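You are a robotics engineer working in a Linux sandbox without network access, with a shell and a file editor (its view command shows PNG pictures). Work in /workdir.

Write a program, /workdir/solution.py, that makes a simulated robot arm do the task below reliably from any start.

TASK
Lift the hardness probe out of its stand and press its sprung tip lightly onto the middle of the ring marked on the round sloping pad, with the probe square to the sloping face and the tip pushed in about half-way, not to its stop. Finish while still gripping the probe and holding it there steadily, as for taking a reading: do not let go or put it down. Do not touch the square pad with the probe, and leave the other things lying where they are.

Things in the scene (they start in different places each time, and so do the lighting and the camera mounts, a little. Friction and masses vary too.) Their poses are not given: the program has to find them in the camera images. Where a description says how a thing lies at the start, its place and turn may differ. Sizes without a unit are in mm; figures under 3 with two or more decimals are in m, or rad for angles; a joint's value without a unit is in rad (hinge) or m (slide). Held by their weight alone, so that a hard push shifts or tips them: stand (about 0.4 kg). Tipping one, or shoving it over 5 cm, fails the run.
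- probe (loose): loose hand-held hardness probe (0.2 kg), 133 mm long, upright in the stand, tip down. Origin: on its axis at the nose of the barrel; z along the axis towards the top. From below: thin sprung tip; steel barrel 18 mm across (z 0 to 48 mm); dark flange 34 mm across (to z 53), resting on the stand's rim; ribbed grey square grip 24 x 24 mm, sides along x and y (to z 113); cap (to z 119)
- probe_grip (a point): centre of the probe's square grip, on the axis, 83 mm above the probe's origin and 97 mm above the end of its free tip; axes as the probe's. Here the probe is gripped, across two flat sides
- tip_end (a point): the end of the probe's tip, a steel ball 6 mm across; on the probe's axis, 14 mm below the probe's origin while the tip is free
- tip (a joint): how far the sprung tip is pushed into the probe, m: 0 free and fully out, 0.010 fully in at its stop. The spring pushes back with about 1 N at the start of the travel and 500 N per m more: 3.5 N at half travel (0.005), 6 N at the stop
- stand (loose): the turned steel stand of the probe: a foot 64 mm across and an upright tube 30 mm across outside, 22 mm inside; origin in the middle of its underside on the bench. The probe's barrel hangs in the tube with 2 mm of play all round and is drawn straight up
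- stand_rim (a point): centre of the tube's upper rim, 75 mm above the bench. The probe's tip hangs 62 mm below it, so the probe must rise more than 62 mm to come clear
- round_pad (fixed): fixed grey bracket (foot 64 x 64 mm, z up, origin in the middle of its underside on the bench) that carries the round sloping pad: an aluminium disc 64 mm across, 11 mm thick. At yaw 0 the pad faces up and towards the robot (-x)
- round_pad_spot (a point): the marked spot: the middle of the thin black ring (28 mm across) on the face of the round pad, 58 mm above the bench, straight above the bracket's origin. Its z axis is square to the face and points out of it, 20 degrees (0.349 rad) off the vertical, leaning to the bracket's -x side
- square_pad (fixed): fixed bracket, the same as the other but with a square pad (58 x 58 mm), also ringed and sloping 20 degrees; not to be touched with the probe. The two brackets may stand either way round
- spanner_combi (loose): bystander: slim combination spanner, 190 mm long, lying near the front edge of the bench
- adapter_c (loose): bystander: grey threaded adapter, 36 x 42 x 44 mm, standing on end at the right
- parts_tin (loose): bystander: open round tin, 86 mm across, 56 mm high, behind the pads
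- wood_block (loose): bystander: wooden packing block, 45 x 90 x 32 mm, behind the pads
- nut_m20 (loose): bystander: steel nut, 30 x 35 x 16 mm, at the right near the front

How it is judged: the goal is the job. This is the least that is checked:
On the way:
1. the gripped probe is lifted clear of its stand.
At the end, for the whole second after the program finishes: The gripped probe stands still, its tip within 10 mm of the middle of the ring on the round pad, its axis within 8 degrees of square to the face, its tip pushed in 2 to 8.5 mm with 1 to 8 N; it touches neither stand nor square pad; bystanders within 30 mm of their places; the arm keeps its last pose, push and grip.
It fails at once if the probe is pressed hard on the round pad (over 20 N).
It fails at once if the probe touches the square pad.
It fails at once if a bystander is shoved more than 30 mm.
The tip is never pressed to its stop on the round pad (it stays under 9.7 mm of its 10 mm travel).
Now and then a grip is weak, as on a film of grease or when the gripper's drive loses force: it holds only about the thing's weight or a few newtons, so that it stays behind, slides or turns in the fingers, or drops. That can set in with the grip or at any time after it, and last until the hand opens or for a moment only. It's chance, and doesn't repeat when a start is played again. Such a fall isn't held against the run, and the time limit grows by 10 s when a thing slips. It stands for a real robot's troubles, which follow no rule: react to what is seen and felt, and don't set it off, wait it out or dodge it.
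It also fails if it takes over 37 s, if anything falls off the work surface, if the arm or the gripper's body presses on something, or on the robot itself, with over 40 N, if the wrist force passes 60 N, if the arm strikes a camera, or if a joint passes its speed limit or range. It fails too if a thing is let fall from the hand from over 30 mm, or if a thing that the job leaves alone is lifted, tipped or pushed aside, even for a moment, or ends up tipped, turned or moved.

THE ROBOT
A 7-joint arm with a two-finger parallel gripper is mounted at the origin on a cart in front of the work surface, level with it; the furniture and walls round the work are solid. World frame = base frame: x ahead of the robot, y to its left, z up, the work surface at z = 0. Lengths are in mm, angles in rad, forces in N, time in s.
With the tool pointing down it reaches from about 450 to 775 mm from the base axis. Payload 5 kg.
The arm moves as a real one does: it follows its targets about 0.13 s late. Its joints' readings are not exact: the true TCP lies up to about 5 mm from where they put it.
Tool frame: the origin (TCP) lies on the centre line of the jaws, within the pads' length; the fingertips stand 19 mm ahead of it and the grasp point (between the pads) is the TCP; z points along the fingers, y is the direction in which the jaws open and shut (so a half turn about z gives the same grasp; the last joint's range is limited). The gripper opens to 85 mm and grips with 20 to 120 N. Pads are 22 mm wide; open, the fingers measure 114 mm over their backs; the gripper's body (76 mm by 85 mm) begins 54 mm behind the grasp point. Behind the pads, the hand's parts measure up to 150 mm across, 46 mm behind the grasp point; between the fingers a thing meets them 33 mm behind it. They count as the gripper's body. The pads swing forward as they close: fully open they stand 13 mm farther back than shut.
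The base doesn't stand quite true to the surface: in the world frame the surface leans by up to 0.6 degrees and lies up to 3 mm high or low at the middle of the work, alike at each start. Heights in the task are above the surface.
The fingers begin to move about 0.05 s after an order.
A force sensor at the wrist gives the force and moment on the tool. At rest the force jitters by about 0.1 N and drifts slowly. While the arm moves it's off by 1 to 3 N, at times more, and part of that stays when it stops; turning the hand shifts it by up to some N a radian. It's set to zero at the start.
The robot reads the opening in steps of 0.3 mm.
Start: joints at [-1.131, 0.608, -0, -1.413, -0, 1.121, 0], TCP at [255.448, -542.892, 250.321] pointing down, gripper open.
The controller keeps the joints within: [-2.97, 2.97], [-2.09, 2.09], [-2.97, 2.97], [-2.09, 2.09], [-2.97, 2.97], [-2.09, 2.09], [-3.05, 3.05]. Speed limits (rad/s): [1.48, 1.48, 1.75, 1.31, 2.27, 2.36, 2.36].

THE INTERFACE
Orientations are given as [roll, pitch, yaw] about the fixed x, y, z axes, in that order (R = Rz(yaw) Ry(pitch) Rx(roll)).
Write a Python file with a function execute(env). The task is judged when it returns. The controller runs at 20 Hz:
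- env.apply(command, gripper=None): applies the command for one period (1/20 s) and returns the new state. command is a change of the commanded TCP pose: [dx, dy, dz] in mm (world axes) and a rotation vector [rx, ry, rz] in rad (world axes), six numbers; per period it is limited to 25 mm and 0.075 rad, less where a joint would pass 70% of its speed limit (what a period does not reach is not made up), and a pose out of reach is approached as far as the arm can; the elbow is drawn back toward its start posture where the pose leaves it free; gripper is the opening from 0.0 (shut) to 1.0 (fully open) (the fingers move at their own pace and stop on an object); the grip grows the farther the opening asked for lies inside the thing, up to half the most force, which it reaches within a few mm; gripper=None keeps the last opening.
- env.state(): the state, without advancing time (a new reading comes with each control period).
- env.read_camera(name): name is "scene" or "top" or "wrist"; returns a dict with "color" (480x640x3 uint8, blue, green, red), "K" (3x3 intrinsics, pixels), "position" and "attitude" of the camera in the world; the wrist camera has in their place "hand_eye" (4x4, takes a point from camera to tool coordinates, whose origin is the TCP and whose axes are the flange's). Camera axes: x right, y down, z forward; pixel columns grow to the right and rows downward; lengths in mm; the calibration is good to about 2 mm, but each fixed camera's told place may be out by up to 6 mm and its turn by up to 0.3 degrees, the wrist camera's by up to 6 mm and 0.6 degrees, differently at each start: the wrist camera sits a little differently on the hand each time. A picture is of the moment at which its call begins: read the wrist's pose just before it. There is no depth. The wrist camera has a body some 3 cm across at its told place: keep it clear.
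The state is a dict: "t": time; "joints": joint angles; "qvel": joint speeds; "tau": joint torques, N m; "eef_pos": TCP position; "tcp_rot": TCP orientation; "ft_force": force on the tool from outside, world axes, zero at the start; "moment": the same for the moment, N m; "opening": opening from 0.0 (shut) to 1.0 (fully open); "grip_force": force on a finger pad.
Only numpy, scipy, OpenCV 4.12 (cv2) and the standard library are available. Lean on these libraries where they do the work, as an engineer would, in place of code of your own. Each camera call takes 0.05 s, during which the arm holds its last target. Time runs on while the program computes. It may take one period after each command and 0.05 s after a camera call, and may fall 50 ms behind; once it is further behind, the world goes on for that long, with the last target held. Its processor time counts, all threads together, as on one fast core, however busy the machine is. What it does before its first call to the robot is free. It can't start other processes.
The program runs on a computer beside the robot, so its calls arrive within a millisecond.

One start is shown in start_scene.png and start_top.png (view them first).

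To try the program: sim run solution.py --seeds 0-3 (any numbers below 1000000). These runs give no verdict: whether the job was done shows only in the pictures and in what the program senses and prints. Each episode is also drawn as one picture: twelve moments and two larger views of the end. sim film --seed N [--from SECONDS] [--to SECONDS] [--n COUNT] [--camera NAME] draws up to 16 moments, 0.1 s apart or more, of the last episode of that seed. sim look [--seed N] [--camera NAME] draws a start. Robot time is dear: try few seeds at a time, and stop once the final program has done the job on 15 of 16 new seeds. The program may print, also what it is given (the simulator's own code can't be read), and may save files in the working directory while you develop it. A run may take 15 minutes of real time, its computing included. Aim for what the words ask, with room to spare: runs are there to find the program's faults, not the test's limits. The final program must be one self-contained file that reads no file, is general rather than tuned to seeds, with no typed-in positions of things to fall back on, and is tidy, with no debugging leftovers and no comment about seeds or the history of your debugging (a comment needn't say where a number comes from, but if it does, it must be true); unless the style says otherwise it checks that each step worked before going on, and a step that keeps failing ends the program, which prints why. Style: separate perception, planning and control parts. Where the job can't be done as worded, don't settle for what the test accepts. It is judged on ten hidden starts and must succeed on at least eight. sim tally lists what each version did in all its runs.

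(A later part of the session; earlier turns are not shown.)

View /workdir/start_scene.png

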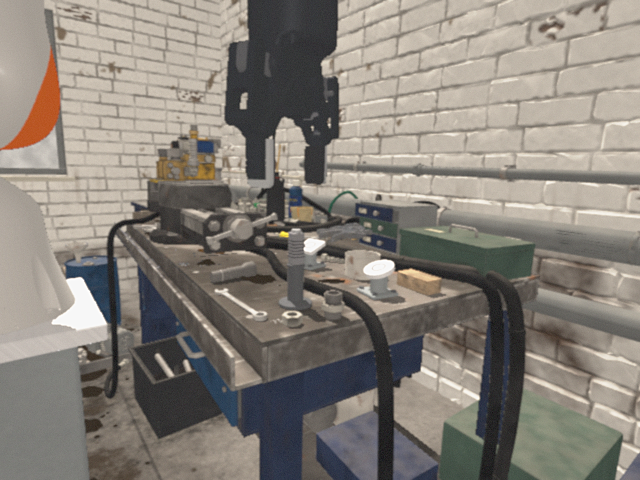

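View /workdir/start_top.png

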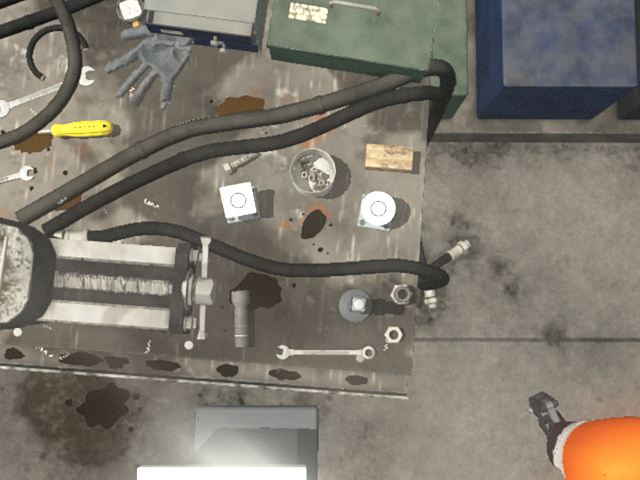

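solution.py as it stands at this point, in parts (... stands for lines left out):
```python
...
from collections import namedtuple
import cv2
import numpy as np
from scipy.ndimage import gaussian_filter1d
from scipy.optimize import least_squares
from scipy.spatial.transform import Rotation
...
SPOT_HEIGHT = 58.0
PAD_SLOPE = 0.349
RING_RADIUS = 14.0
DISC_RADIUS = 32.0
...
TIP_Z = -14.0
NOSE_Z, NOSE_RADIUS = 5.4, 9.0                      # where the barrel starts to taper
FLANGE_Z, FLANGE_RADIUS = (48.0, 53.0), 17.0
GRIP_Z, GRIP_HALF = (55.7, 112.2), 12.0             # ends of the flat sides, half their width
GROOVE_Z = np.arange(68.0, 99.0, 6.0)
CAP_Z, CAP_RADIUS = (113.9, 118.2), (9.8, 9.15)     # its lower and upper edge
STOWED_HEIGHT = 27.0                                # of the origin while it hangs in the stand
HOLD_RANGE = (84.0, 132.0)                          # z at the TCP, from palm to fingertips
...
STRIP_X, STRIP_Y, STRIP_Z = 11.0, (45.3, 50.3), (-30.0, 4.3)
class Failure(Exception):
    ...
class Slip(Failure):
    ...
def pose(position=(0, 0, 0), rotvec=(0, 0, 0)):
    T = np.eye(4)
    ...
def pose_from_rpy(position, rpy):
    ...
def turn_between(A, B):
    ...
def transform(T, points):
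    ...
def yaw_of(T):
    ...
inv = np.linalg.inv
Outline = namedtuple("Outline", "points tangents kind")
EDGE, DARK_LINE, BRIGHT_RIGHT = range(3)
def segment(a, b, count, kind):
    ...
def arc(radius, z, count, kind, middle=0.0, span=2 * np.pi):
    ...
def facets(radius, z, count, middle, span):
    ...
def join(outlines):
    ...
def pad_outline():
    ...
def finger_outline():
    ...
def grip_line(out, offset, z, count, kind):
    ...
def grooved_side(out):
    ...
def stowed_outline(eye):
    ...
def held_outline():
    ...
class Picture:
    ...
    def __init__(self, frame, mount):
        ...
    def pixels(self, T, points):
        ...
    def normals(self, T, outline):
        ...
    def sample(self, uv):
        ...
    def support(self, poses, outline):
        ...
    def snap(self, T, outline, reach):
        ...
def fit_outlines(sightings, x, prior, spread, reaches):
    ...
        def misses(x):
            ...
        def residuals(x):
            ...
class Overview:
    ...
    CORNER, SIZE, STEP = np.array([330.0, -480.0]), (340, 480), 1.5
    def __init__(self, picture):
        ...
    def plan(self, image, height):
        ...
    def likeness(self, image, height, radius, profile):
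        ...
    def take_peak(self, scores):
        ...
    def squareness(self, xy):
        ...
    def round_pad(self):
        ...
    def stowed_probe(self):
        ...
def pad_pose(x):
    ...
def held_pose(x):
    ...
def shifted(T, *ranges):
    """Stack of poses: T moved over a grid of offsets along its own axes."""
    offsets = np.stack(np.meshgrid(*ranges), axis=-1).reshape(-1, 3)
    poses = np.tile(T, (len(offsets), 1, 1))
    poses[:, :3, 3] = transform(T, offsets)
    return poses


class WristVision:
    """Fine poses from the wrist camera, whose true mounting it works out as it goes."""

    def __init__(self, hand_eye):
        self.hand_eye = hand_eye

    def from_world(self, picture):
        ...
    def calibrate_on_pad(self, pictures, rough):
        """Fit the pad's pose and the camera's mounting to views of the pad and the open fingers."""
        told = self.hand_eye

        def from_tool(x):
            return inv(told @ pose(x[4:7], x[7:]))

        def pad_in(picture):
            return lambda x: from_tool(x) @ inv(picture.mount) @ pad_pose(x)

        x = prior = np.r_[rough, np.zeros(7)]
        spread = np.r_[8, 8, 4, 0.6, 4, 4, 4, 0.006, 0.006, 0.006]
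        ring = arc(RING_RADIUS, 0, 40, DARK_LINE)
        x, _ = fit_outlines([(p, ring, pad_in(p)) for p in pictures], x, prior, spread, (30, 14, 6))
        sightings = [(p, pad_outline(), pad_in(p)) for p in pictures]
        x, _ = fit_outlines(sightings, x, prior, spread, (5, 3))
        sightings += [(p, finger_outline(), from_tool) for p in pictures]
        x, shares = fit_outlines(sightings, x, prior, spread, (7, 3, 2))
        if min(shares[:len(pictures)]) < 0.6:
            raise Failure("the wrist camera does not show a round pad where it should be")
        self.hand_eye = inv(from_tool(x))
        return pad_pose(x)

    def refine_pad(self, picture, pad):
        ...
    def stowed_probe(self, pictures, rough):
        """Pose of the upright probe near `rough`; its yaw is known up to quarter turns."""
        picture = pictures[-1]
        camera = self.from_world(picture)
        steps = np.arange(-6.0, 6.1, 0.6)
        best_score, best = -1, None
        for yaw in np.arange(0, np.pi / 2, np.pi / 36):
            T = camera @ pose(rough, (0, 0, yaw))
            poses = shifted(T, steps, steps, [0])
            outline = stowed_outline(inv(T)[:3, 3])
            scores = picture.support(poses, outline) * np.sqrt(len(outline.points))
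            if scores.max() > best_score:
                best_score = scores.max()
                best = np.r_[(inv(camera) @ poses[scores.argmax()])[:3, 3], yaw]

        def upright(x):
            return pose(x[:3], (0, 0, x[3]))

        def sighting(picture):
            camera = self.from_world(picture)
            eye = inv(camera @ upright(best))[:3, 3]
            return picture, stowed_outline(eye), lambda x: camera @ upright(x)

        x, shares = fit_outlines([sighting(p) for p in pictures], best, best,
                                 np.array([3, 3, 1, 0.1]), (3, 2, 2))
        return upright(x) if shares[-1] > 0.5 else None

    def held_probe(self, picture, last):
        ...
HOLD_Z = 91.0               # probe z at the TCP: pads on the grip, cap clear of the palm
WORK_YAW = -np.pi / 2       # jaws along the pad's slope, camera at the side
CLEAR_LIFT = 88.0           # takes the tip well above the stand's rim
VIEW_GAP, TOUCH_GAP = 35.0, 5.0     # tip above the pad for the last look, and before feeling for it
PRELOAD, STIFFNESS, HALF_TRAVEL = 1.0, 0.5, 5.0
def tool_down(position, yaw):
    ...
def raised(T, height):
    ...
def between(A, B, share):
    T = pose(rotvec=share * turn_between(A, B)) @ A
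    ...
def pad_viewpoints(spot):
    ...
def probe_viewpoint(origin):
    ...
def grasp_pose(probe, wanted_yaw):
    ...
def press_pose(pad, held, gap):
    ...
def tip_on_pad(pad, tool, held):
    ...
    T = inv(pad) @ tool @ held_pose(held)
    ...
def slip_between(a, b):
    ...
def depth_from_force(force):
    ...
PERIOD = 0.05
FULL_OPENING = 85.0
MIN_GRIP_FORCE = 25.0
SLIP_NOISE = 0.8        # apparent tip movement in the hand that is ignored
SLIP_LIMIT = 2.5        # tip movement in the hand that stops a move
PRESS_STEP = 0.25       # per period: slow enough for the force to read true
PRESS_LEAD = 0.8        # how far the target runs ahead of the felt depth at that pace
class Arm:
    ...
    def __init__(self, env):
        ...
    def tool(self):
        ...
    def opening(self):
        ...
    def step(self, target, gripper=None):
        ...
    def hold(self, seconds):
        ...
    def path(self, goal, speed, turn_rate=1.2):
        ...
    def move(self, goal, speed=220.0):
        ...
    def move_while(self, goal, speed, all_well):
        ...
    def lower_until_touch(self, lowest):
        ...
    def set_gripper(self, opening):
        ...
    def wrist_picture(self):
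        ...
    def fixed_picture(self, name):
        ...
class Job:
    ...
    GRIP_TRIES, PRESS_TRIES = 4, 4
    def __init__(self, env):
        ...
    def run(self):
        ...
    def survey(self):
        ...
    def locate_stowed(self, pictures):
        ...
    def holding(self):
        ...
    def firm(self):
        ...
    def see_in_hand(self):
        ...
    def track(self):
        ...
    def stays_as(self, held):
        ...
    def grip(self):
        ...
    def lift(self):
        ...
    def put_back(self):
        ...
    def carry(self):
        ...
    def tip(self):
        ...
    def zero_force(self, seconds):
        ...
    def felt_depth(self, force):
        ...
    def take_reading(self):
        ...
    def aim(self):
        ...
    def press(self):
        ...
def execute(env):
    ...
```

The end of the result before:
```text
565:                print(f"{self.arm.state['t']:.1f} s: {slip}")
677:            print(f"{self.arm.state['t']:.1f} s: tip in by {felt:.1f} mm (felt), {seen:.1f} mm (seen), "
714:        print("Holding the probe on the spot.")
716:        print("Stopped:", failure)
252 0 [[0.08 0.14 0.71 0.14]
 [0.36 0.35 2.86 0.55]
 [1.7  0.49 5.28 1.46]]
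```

```bash
cd /workdir; (cat solution.py; echo "SH=[]"; cat rec.py inj.py; echo "MODE,AT,WIDTH='blip',1.6,45") > i3.py; sim run i3.py --seeds 18 | grep -v drawn; md5sum solution.py; sim run solution.py --seeds 100-107 | grep -v -e drawn -e printed
```

```text
seed 18: ran (28.32 s, 0.33 s of it while the program computed)
  peaks (forces smoothed over 0.04 s; joint_speed as a share of its limit): {'wrist_N': 5.94, 'joint_speed': 0.43}
  printed:
    INJ 12.9667
    13.4 s: the grip gave way on lifting
    27.0 s: tip in by 5.8 mm (felt), 4.8 mm (seen), 0.0 mm off the spot, 0.0 degrees off square
    Holding the probe on the spot.
    d/r_221096774.pkl weak: []
1 run
9deffb5bec589178166e7ac7f920e770  solution.py
seed 100: ran (20.95 s, 0.2 s of it while the program computed)
  peaks (forces smoothed over 0.04 s; joint_speed as a share of its limit): {'wrist_N': 7.16, 'joint_speed': 0.6}
    19.6 s: tip in by 4.9 mm (felt), 4.5 mm (seen), 0.0 mm off the spot, 0.0 degrees off square
    Holding the probe on the spot.
seed 101: ran (20.76 s, 0.16 s of it while the program computed)
  peaks (forces smoothed over 0.04 s; joint_speed as a share of its limit): {'wrist_N': 6.73, 'joint_speed': 0.58}
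    19.4 s: tip in by 5.1 mm (felt), 5.2 mm (seen), 0.0 mm off the spot, 0.0 degrees off square
    Holding the probe on the spot.
seed 102: ran (21.67 s, 0.17 s of it while the program computed)
  peaks (forces smoothed over 0.04 s; joint_speed as a share of its limit): {'wrist_N': 6.43, 'joint_speed': 0.58}
    20.3 s: tip in by 5.4 mm (felt), 5.0 mm (seen), 0.0 mm off the spot, 0.0 degrees off square
    Holding the probe on the spot.
seed 103: ran (21.84 s, 0.19 s of it while the program computed)
  peaks (forces smoothed over 0.04 s; joint_speed as a share of its limit): {'wrist_N': 6.94, 'joint_speed': 0.43}
    20.5 s: tip in by 4.2 mm (felt), 5.0 mm (seen), 0.0 mm off the spot, 0.0 degrees off square
    Holding the probe on the spot.
seed 104: ran (19.72 s, 0.17 s of it while the program computed)
  peaks (forces smoothed over 0.04 s; joint_speed as a share of its limit): {'wrist_N': 6.11, 'joint_speed': 0.61}
    18.4 s: tip in by 5.4 mm (felt), 5.0 mm (seen), 0.0 mm off the spot, 0.0 degrees off square
    Holding the probe on the spot.
seed 105: ran (8.37 s, 0.07 s of it while the program computed)
  peaks (forces smoothed over 0.04 s; joint_speed as a share of its limit): {'wrist_N': 0.36, 'joint_speed': 0.43}
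    Stopped: the wrist camera does not show a round pad where it should be
seed 106: ran (20.02 s, 0.17 s of it while the program computed)
  peaks (forces smoothed over 0.04 s; joint_speed as a share of its limit): {'wrist_N': 6.44, 'joint_speed': 0.56}
    18.7 s: tip in by 5.4 mm (felt), 4.5 mm (seen), 0.0 mm off the spot, 0.0 degrees off square
    Holding the probe on the spot.
seed 107: ran (20.53 s, 0.13 s of it while the program computed)
  peaks (forces smoothed over 0.04 s; joint_speed as a share of its limit): {'wrist_N': 6.7, 'joint_speed': 0.6}
    19.2 s: tip in by 4.5 mm (felt), 5.3 mm (seen), 0.0 mm off the spot, 0.0 degrees off square
    Holding the probe on the spot.
8 run
```

```bash
cd /workdir; (cat solution.py; echo "SH=[]"; cat rec.py) > dev.py; sim run dev.py --seeds 105 | grep -v drawn; f=$(ls -t d/r_* | head -1); mv $f d/f105.pkl
cat > e5.py <<'E'
import solution as S, pickle,numpy as np
from solution import *
np.set_printoptions(precision=3,suppress=True,linewidth=200,legacy='1.25')
log,pics=pickle.load(open('d/f105.pkl','rb'))
top=[c for n,s,c in pics if n=='top'][0];W=[(s,c) for n,s,c in pics if n=='wrist'][1:]
P=[Picture(c,pose_from_rpy(s['eef_pos'],s['tcp_rot'])) for s,c in W]
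o=Overview(Picture(top,pose_from_rpy(top['position'],top['attitude'])));spot=o.round_pad();print(spot,o.squareness(spot[:2]))
w=WristVision(W[0][1]['hand_eye'])
fo=S.fit_outlines;I=[p.color.copy() for p in P]
def f(s,x,*a):
    r=fo(s,x,*a);print(r)
    if len(s[0][1].points)==40:
      for im,(p,ol,pl) in zip(I,s):
        for xx,c in ((x,(255,0,0)),(r[0],(0,0,255))):
          for q in p.pixels(pl(xx),ol.points):cv2.circle(im,tuple(q.round().astype(int)),1,c,-1)
    return r
S.fit_outlines=f
try:w.calibrate_on_pad(P[:2],spot)
except Failure as e:print(e)
cv2.imwrite('m.png',np.hstack([top['color']]+I[:2]))
E
python3 e5.py
```

View /workdir/m.png

```text
seed 105: ran (8.37 s, 0.07 s of it while the program computed)
  peaks (forces smoothed over 0.04 s; joint_speed as a share of its limit): {'wrist_N': 0.36, 'joint_speed': 0.43}
  printed:
    Stopped: the wrist camera does not show a round pad where it should be
    d/r_221250308.pkl weak: []
1 run
[631.5 -96.   58. ] 0.44930990690186756
(array([638.641, -93.927,  58.649,  -1.298,   2.729,   0.906,   0.919,  -0.   ,   0.002,  -0.   ]), [0.225, 0.225])
(array([639.277, -93.672,  61.42 ,  -1.362,   1.117,   1.288,   3.894,  -0.003,   0.001,   0.   ]), [0.225, 0.20833333333333334])
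(array([639.603, -93.508,  62.281,  -1.264,   0.981,   0.794,   4.599,  -0.006,   0.   ,  -0.   ]), [0.2, 0.2, 0.25, 0.25])
the wrist camera does not show a round pad where it should be
```

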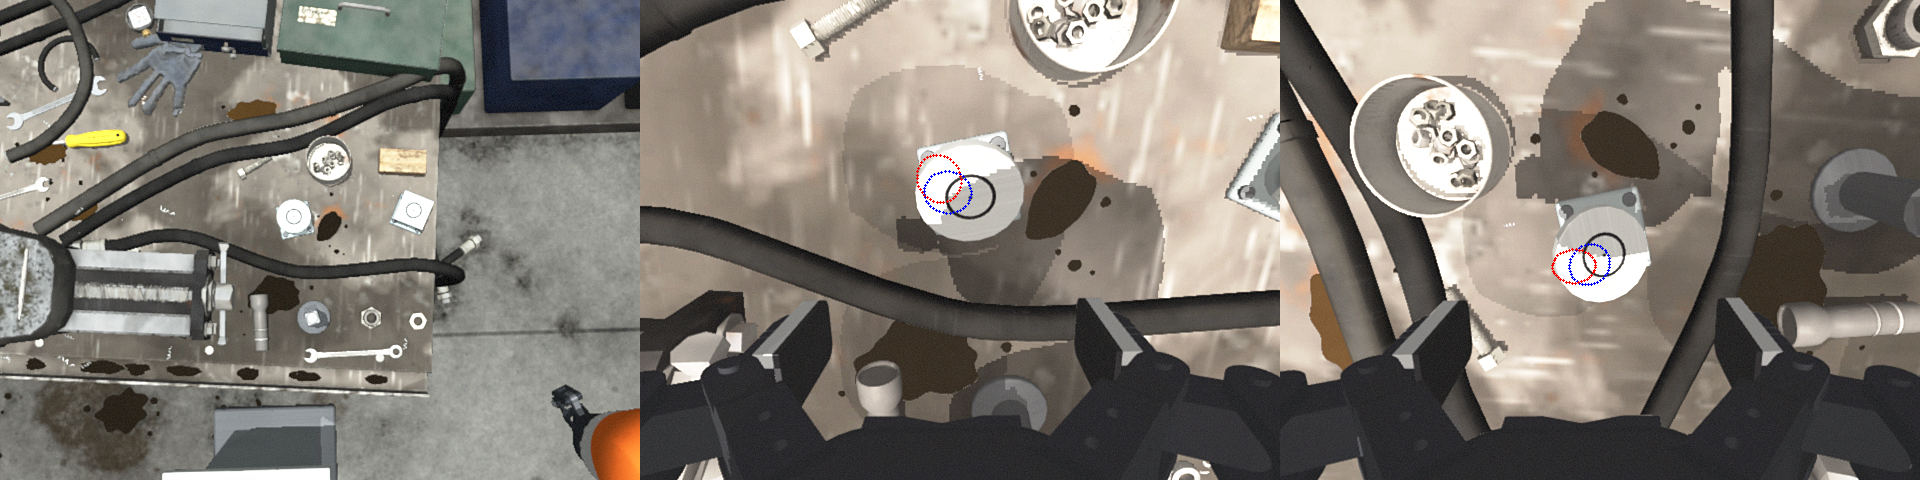

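```bash
cd /workdir; python3 - <<'E'
s=open('solution.py').read()
def rep(a,b):
    global s
    assert s.count(a)==1,a
    s=s.replace(a,b)
rep('''        x = prior = np.r_[rough, np.zeros(7)]
''','''        prior = np.r_[rough, np.zeros(7)]
''')
rep('''        ring = arc(RING_RADIUS, 0, 40, DARK_LINE)
        x, _ = fit_outlines([(p, ring, pad_in(p)) for p in pictures], x, prior, spread, (30, 14, 6))
''','''        middles = [find_ring(p, pad_in(p)(prior)) for p in pictures]

        def middle_misses(x):
            misses = [p.pixels(pad_in(p)(x), np.zeros((1, 3)))[0] - uv for p, uv in zip(pictures, middles)]
            return np.r_[np.ravel(misses), (x - prior) / spread]

        x = least_squares(middle_misses, prior, x_scale=spread, ftol=1e-3).x
''')
rep("x, prior, spread, (5, 3))","x, prior, spread, (6, 4, 3))")
rep('''class WristVision:''','''def find_ring(picture, T):
    """Pixel of the ring's middle, sought all over a pad thought to have pose T in the camera frame."""
    steps = np.arange(-DISC_RADIUS, DISC_RADIUS, 0.7)
    poses = shifted(T, steps, steps, [0])
    best = poses[picture.support(poses, arc(RING_RADIUS, 0, 40, DARK_LINE)).argmax()]
    return picture.pixels(best, np.zeros((1, 3)))[0]


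class WristVision:''')
rep("np.arange(-6.0, 6.1, 0.6)","np.arange(-9.0, 9.1, 0.6)")
rep('''            misses = [p.pixels(pad_in(p)(x), np.zeros((1, 3)))[0] - uv for p, uv in zip(pictures, middles)]
            return np.r_[np.ravel(misses), (x - prior) / spread]''','''            expected = [p.pixels(pad_in(p)(x), np.zeros((1, 3))) for p in pictures]
            return np.r_[np.ravel(expected) - np.ravel(middles), (x - prior) / spread]''')
open('solution.py','w').write(s)
E
cat > e6.py <<'E'
import solution as S, pickle,glob,time,numpy as np
from solution import *
np.set_printoptions(precision=2,suppress=True,linewidth=200,legacy='1.25')
rng=np.random.default_rng(0)
fo=S.fit_outlines;L=[]
def g(*a):
    r=fo(*a);L.append(r[1]);return r
S.fit_outlines=g
for f in ['d/f105.pkl']+sorted(glob.glob('d/r_*')+glob.glob('old/r_*')):
    log,pics=pickle.load(open(f,'rb'))
    top=[c for n,s,c in pics if n=='top'][0];W=[(s,c) for n,s,c in pics if n=='wrist'][1:]
    P=[Picture(c,pose_from_rpy(s['eef_pos'],s['tcp_rot'])) for s,c in W[:4]]
    o=Overview(Picture(top,pose_from_rpy(top['position'],top['attitude'])));spot=o.round_pad();H=W[0][1]['hand_eye']
    X=[];sh=[]
    for k in range(6):
        w=WristVision(H@pose(np.r_[rng.uniform(-3,3,2),0]*(k>0)))
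        t=time.process_time()
        try:T=w.calibrate_on_pad(P[:2],spot+np.r_[rng.uniform(-12,12,2),0]*(k>0))
        except Failure:print('FAIL',f,k);continue
        t=time.process_time()-t;X.append(np.r_[T[:3,3],np.degrees(yaw_of(T)),w.hand_eye[:3,3]]);sh.append(min(L[-1][:2]))
        if k==0:w0,T0=w,T
    Y=[];s2=[]
    if len(P)>2:
      r=o.stowed_probe()+T0[:3,3]-spot
      for k in range(5):
        T=w0.stowed_probe(P[2:3],r+np.r_[rng.uniform(-5,5,2),rng.uniform(-2.5,2.5)]*(k>0))
        T=w0.stowed_probe(P[2:4],T[:3,3]);s2.append(L[-1][-1])
        Y.append(np.r_[T[:3,3],np.degrees(np.sin(4*yaw_of(T))/4),np.degrees(np.cos(4*yaw_of(T))/4)])
    print(X[0][:4]-np.r_[spot,0],np.ptp(X,axis=0),round(min(sh),2),round(t,2),np.ptp(Y,axis=0) if Y else '',min(s2,default=0))
E
OMP_NUM_THREADS=1 python3 e6.py
```

```text
[-2.62 -6.67  1.5  11.62] [0.02 0.04 0.67 0.12 0.11 0.15 0.75] 0.94 0.17  0
[ 2.37  1.12 -0.67 -7.36] [0.02 0.02 0.43 0.03 0.03 0.09 0.47] 0.94 0.16 [0.02 0.04 0.1  0.02 0.  ] 0.888
[ 1.1   2.46  1.26 -9.3 ] [0.03 0.02 0.3  0.07 0.02 0.12 0.32] 0.98 0.18 [0.01 0.1  0.22 0.01 0.02] 0.888
[-4.71  1.4   2.   -7.85] [0.02 0.02 0.67 0.11 0.07 0.08 0.73] 0.97 0.16 [0.04 0.03 0.1  0.   0.01] 0.824
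[  3.83   3.98   1.76 -10.69] [0.01 0.02 0.66 0.11 0.04 0.06 0.69] 0.98 0.17 [0.03 0.02 0.06 0.01 0.01] 0.792
[ 3.38 -0.69  2.56  4.44] [0.01 0.02 0.52 0.12 0.01 0.07 0.56] 0.94 0.14 [0.   0.05 0.11 0.   0.01] 0.872
[10.22  4.48 -0.29  1.52] [0.03 0.04 0.51 0.15 0.04 0.16 0.57] 0.92 0.15 [0.02 0.03 0.08 0.01 0.02] 0.888
[-1.4   0.22  2.63 11.1 ] [0.02 0.02 0.64 0.06 0.06 0.1  0.73] 0.88 0.15 [0.   0.05 0.11 0.   0.01] 0.88
[6.23 7.63 2.37 9.41] [0.02 0.03 0.42 0.15 0.03 0.09 0.44] 0.93 0.15 [0.03 0.04 0.07 0.04 0.12] 0.816
[  4.21  -3.54   1.49 -20.7 ] [0.02 0.04 0.69 0.06 0.08 0.13 0.76] 0.98 0.17 [0.02 0.07 0.16 0.01 0.03] 0.888
[ 3.93 -0.56  2.42 14.55] [0.02 0.02 0.59 0.03 0.12 0.09 0.68] 0.97 0.17 [0.04 0.05 0.08 0.1  0.07] 0.864
[7.42 0.01 2.88 5.33] [0.01 0.02 0.45 0.1  0.05 0.05 0.47] 0.92 0.16 [0.01 0.05 0.12 0.   0.  ] 0.776
[ 1.99 -3.18  2.76 11.76] [0.02 0.03 0.31 0.08 0.04 0.12 0.37] 0.94 0.19 [0.04 0.04 0.13 0.03 0.04] 0.816
[-0.64 -4.91  0.92 -3.38] [0.03 0.05 0.36 0.08 0.14 0.19 0.43] 0.93 0.16 [0.01 0.05 0.1  0.03 0.02] 0.864
[  5.26   8.75   2.08 -10.52] [0.03 0.02 0.42 0.04 0.05 0.09 0.47] 0.95 0.15 [0.01 0.06 0.13 0.02 0.  ] 0.832
[-1.35 -2.67  1.86  7.74] [0.03 0.04 0.36 0.09 0.05 0.16 0.4 ] 0.98 0.17 [0.01 0.05 0.12 0.01 0.01] 0.928
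[  3.54   4.26   0.34 -19.72] [0.03 0.04 0.42 0.11 0.05 0.14 0.45] 0.96 0.19 [0.02 0.1  0.23 0.08 0.03] 0.84
[-1.35 -2.67  1.87  7.73] [0.03 0.04 0.37 0.09 0.07 0.18 0.41] 0.98 0.17 [0.01 0.03 0.07 0.01 0.01] 0.928
[ 3.93 -0.56  2.42 14.54] [0.01 0.01 0.29 0.08 0.07 0.04 0.32] 0.97 0.17 [0.11 0.03 0.21 0.08 0.06] 0.848
[-1.35 -2.67  1.87  7.73] [0.03 0.04 0.51 0.13 0.06 0.16 0.53] 0.98 0.19 [0.01 0.04 0.1  0.01 0.02] 0.92
[ 3.93 -0.56  2.42 14.54] [0.02 0.03 0.61 0.05 0.15 0.11 0.7 ] 0.97 0.17 [0.02 0.02 0.07 0.02 0.01] 0.848
[ 1.98 -3.17  2.77 11.77] [0.01 0.01 0.63 0.13 0.03 0.06 0.71] 0.94 0.17 [0.04 0.05 0.14 0.02 0.03] 0.832
[ 1.98 -3.17  2.77 11.77] [0.03 0.04 0.51 0.08 0.05 0.16 0.56] 0.94 0.17 [0.03 0.04 0.11 0.01 0.02] 0.808
[2.43 7.26 2.19 1.6 ] [0.03 0.02 0.59 0.22 0.07 0.1  0.67] 0.88 0.16 [0.01 0.07 0.17 0.03 0.  ] 0.728
[  8.24   1.61  -1.4  -10.7 ] [0.02 0.04 0.5  0.17 0.24 0.08 0.64] 0.98 0.16 [0.01 0.04 0.08 0.07 0.17] 0.856
[ 6.9  -5.12  1.09  2.54] [0.03 0.05 0.33 0.06 0.08 0.19 0.36] 0.96 0.14 [0.01 0.09 0.17 0.02 0.01] 0.832
[ -1.1    0.95   1.   -16.36] [0.03 0.03 0.5  0.11 0.1  0.11 0.58] 0.95 0.15 [0.01 0.02 0.04 0.   0.01] 0.8
[ 2.18  4.28  2.92 15.85] [0.02 0.02 0.39 0.05 0.03 0.08 0.42] 0.99 0.15 [0.01 0.05 0.12 0.01 0.02] 0.896
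[  5.52   1.77  -0.38 -13.49] [0.03 0.03 0.36 0.09 0.04 0.13 0.4 ] 0.95 0.18 [0.01 0.06 0.15 0.12 0.14] 0.92
```

```bash
cd /workdir; for s in $(seq 300 339); do sim look --seed $s --camera top; done | awk '{print $2}' > looks.txt
cat > e7.py <<'E'
import pickle,numpy as np
from solution import *
np.set_printoptions(precision=2,suppress=True,linewidth=200)
c=pickle.load(open('d/t0.pkl','rb'))['top'];R=[]
for f in open('looks.txt').read().split():
    o=Overview(Picture(dict(c,color=cv2.imread(f)),pose_from_rpy(c['position'],c['attitude'])))
    tp=o.take_peak;got=[]
    def t(s):
        r=tp(s);got.append((r,s.max()));return r
    o.take_peak=t;a=o.round_pad();b=o.stowed_probe()
    sq=sorted(o.squareness(g[0][0]) for g in got[:2])
    R.append([got[1][0][1],got[1][1],*sq,got[2][0][1],got[2][1],*a[:2],*b[:2]])
print('ring2 ring3 sq_round sq_square probe probe2nd padxy probexy');print(np.min(R,0));print(np.max(R,0))
E
python3 e7.py
```

```text
ring2 ring3 sq_round sq_square probe probe2nd padxy probexy
[   0.74    0.31    0.03    3.35    1.74    0.98  607.5  -300.    394.5  -274.5 ]
[  0.93   0.37   0.64   4.56   1.9    1.16 670.5  -28.5  475.5  -78.  ]
```

```bash
cd /workdir; sim run solution.py --seeds 200-207 | grep -v -e printed; sim run solution.py --seeds 208-215 | grep -v -e printed
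```

```text
seed 200: ran (21.2 s, 0.6 s of it while the program computed)
  peaks (forces smoothed over 0.04 s; joint_speed as a share of its limit): {'wrist_N': 6.03, 'joint_speed': 0.43}
    19.9 s: tip in by 5.2 mm (felt), 5.0 mm (seen), 0.0 mm off the spot, 0.0 degrees off square
    Holding the probe on the spot.
seed 201: ran (21.45 s, 0.55 s of it while the program computed)
  peaks (forces smoothed over 0.04 s; joint_speed as a share of its limit): {'wrist_N': 7.09, 'joint_speed': 0.55}
    20.1 s: tip in by 4.6 mm (felt), 5.5 mm (seen), 0.0 mm off the spot, 0.0 degrees off square
    Holding the probe on the spot.
seed 202: ran (21.0 s, 0.55 s of it while the program computed)
  peaks (forces smoothed over 0.04 s; joint_speed as a share of its limit): {'wrist_N': 7.49, 'joint_speed': 0.58}
    19.6 s: tip in by 5.1 mm (felt), 5.2 mm (seen), 0.0 mm off the spot, 0.0 degrees off square
    Holding the probe on the spot.
seed 203: ran (22.42 s, 0.52 s of it while the program computed)
  peaks (forces smoothed over 0.04 s; joint_speed as a share of its limit): {'wrist_N': 6.69, 'joint_speed': 0.44}
    21.1 s: tip in by 4.4 mm (felt), 5.8 mm (seen), 0.0 mm off the spot, 0.0 degrees off square
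    Holding the probe on the spot.
seed 204: ran (22.69 s, 0.54 s of it while the program computed)
  peaks (forces smoothed over 0.04 s; joint_speed as a share of its limit): {'wrist_N': 8.09, 'joint_speed': 0.44}
    21.3 s: tip in by 5.3 mm (felt), 4.8 mm (seen), 0.0 mm off the spot, 0.0 degrees off square
    Holding the probe on the spot.
seed 205: ran (20.97 s, 0.57 s of it while the program computed)
  peaks (forces smoothed over 0.04 s; joint_speed as a share of its limit): {'wrist_N': 7.76, 'joint_speed': 0.53}
    19.6 s: tip in by 6.0 mm (felt), 4.8 mm (seen), 0.0 mm off the spot, 0.0 degrees off square
    Holding the probe on the spot.
seed 206: ran (21.05 s, 0.55 s of it while the program computed)
  peaks (forces smoothed over 0.04 s; joint_speed as a share of its limit): {'wrist_N': 6.88, 'joint_speed': 0.55}
    19.7 s: tip in by 4.8 mm (felt), 5.3 mm (seen), 0.0 mm off the spot, 0.0 degrees off square
    Holding the probe on the spot.
seed 207: ran (23.36 s, 0.61 s of it while the program computed)
  peaks (forces smoothed over 0.04 s; joint_speed as a share of its limit): {'wrist_N': 7.01, 'joint_speed': 0.43}
    22.0 s: tip in by 4.8 mm (felt), 5.2 mm (seen), 0.0 mm off the spot, 0.0 degrees off square
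    Holding the probe on the spot.
seed 200 drawn, picture: /workdir/pics/film_50_200.png
seed 201 drawn, picture: /workdir/pics/film_50_201.png
seed 202 drawn, picture: /workdir/pics/film_50_202.png
seed 203 drawn, picture: /workdir/pics/film_50_203.png
seed 204 drawn, picture: /workdir/pics/film_50_204.png
seed 205 drawn, picture: /workdir/pics/film_50_205.png
seed 206 drawn, picture: /workdir/pics/film_50_206.png
seed 207 drawn, picture: /workdir/pics/film_50_207.png
8 run
seed 208: ran (22.02 s, 0.57 s of it while the program computed)
  peaks (forces smoothed over 0.04 s; joint_speed as a share of its limit): {'wrist_N': 6.34, 'joint_speed': 0.43}
    20.7 s: tip in by 5.6 mm (felt), 5.5 mm (seen), 0.0 mm off the spot, 0.0 degrees off square
    Holding the probe on the spot.
seed 209: ran (20.26 s, 0.56 s of it while the program computed)
  peaks (forces smoothed over 0.04 s; joint_speed as a share of its limit): {'wrist_N': 6.01, 'joint_speed': 0.6}
    18.9 s: tip in by 5.6 mm (felt), 4.3 mm (seen), 0.0 mm off the spot, 0.0 degrees off square
    Holding the probe on the spot.
seed 210: ran (20.96 s, 0.61 s of it while the program computed)
  peaks (forces smoothed over 0.04 s; joint_speed as a share of its limit): {'wrist_N': 6.11, 'joint_speed': 0.57}
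    19.6 s: tip in by 5.3 mm (felt), 5.0 mm (seen), 0.0 mm off the spot, 0.0 degrees off square
    Holding the probe on the spot.
seed 211: ran (22.72 s, 0.62 s of it while the program computed)
  peaks (forces smoothed over 0.04 s; joint_speed as a share of its limit): {'wrist_N': 7.25, 'joint_speed': 0.44}
    21.4 s: tip in by 4.8 mm (felt), 5.5 mm (seen), 0.0 mm off the spot, 0.0 degrees off square
    Holding the probe on the spot.
seed 212: ran (22.15 s, 0.7 s of it while the program computed)
  peaks (forces smoothed over 0.04 s; joint_speed as a share of its limit): {'wrist_N': 6.78, 'joint_speed': 0.56}
    20.8 s: tip in by 4.5 mm (felt), 5.0 mm (seen), 0.0 mm off the spot, 0.0 degrees off square
    Holding the probe on the spot.
seed 213: ran (34.16 s, 1.51 s of it while the program computed)
  peaks (forces smoothed over 0.04 s; joint_speed as a share of its limit): {'wrist_N': 6.79, 'joint_speed': 0.47}
    11.7 s: the grip gave way on lifting
    18.1 s: the grip gave way on lifting
    32.8 s: tip in by 5.9 mm (felt), 4.5 mm (seen), 0.0 mm off the spot, 0.0 degrees off square
    Holding the probe on the spot.
seed 214: ran (21.01 s, 0.56 s of it while the program computed)
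  peaks (forces smoothed over 0.04 s; joint_speed as a share of its limit): {'wrist_N': 7.21, 'joint_speed': 0.53}
    19.7 s: tip in by 4.9 mm (felt), 5.0 mm (seen), 0.0 mm off the spot, 0.0 degrees off square
    Holding the probe on the spot.
seed 215: ran (21.16 s, 0.51 s of it while the program computed)
  peaks (forces smoothed over 0.04 s; joint_speed as a share of its limit): {'wrist_N': 7.38, 'joint_speed': 0.57}
    19.8 s: tip in by 4.5 mm (felt), 5.8 mm (seen), 0.0 mm off the spot, 0.0 degrees off square
    Holding the probe on the spot.
seed 208 drawn, picture: /workdir/pics/film_58_208.png
seed 209 drawn, picture: /workdir/pics/film_58_209.png
seed 210 drawn, picture: /workdir/pics/film_58_210.png
seed 211 drawn, picture: /workdir/pics/film_58_211.png
seed 212 drawn, picture: /workdir/pics/film_58_212.png
seed 213 drawn, picture: /workdir/pics/film_58_213.png
seed 214 drawn, picture: /workdir/pics/film_58_214.png
seed 215 drawn, picture: /workdir/pics/film_58_215.png
8 run
```

```bash
cd /workdir; python3 -c "
import cv2,glob,numpy as np
F=sorted(glob.glob('pics/film_50_2*')+glob.glob('pics/film_58_2*'))
I=[cv2.convertScaleAbs(cv2.resize(cv2.imread(f)[825:1025,180:400],None,fx=2,fy=2,interpolation=cv2.INTER_CUBIC),alpha=1.3) for f in F]
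cv2.imwrite('m.png',np.vstack([np.hstack(I[i:i+4]) for i in range(0,16,4)]))"; sim tally | tail -25; grep -n -i -E "seed|debug|pickle|open\(" solution.py; python3 -m pyflakes solution.py 2>&1 | head -3
```

View /workdir/m.png

View /workdir/pics/film_58_213.png

```text
versions 1-3: 5 runs
version 4, dev.py: 6 runs, on seeds 1-6; peak wrist force 7 N, highest fall 0 mm, largest shift of a thing to be left alone 0 mm
version 5, dev.py: 6 runs, on seeds 7-12; peak wrist force 8 N, highest fall 0 mm, largest shift of a thing to be left alone 0 mm
version 6, dev.py: 10 runs, on seeds 13-22; peak wrist force 7 N, highest fall 0 mm, largest shift of a thing to be left alone 0 mm
version 7, i1.py: 1 runs, on seeds 21; peak wrist force 7 N, highest fall 0 mm, largest shift of a thing to be left alone 0 mm
version 8, i2.py: 1 runs, on seeds 15; peak wrist force 7 N, highest fall 0 mm, largest shift of a thing to be left alone 0 mm
version 9, i1.py: 1 runs, on seeds 21; peak wrist force 7 N, highest fall 7 mm, largest shift of a thing to be left alone 0 mm
version 10, i2.py: 1 runs, on seeds 15; peak wrist force 7 N, highest fall 0 mm, largest shift of a thing to be left alone 0 mm
version 11, i3.py: 1 runs, on seeds 18; peak wrist force 6 N, highest fall 0 mm, largest shift of a thing to be left alone 0 mm
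version 12, i3.py: 1 runs, on seeds 18; peak wrist force 6 N, highest fall 50 mm, largest shift of a thing to be left alone 0 mm
version 13, solution.py: 8 runs, on seeds 100-107; peak wrist force 7 N, highest fall 0 mm, largest shift of a thing to be left alone 0 mm
version 14, dev.py: 1 runs, on seeds 105; peak wrist force 0 N, highest fall 0 mm, largest shift of a thing to be left alone 0 mm
version 15, solution.py as it stands: 16 runs, on seeds 200-215; peak wrist force 8 N, highest fall 0 mm, largest shift of a thing to be left alone 0 mm
```

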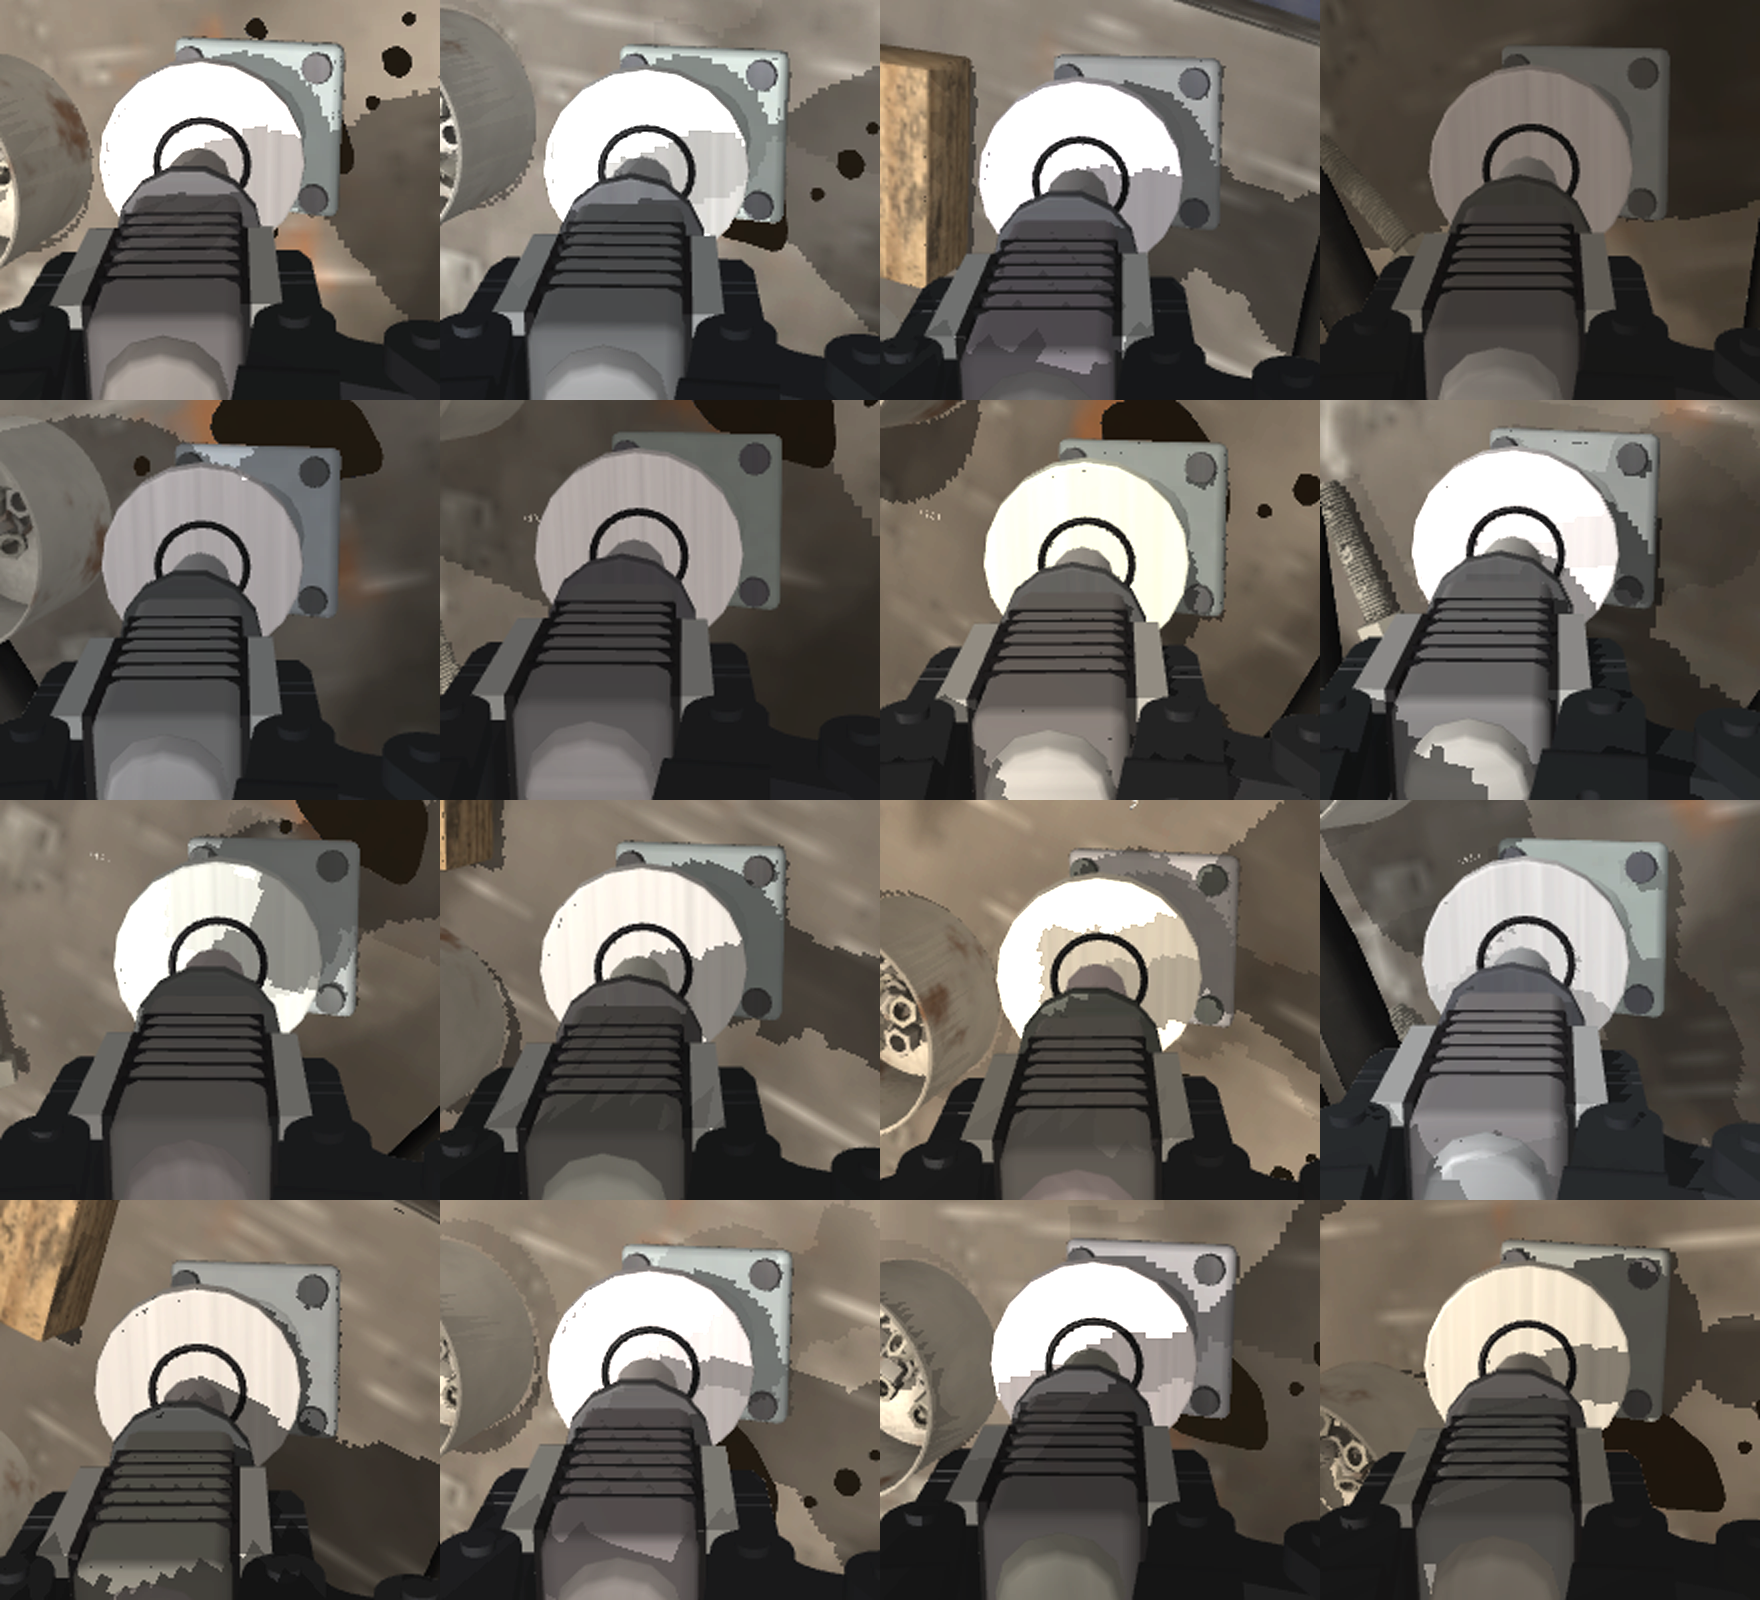

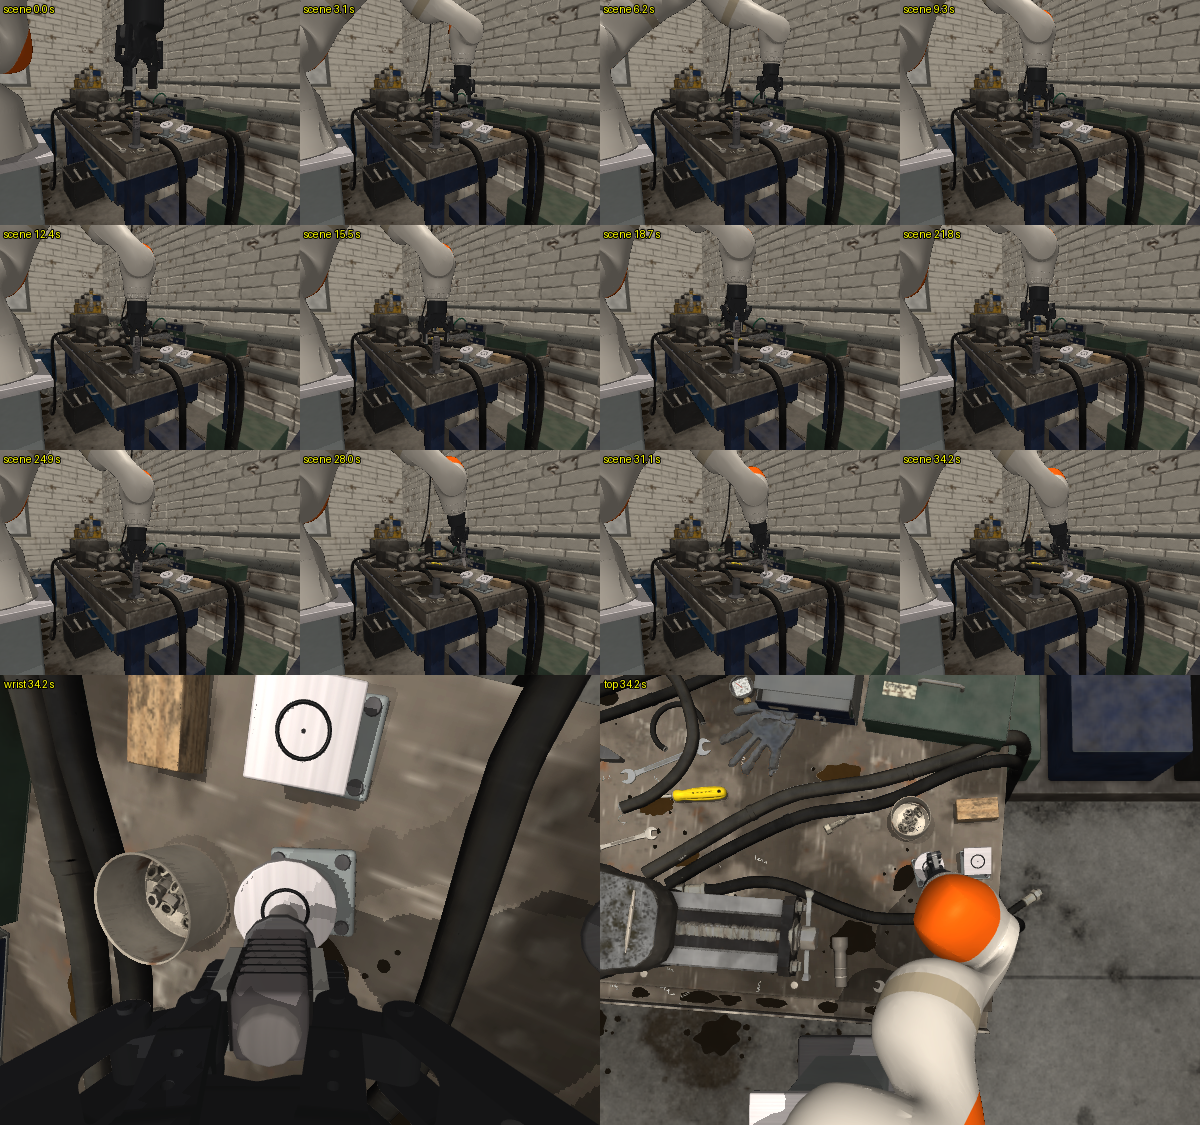

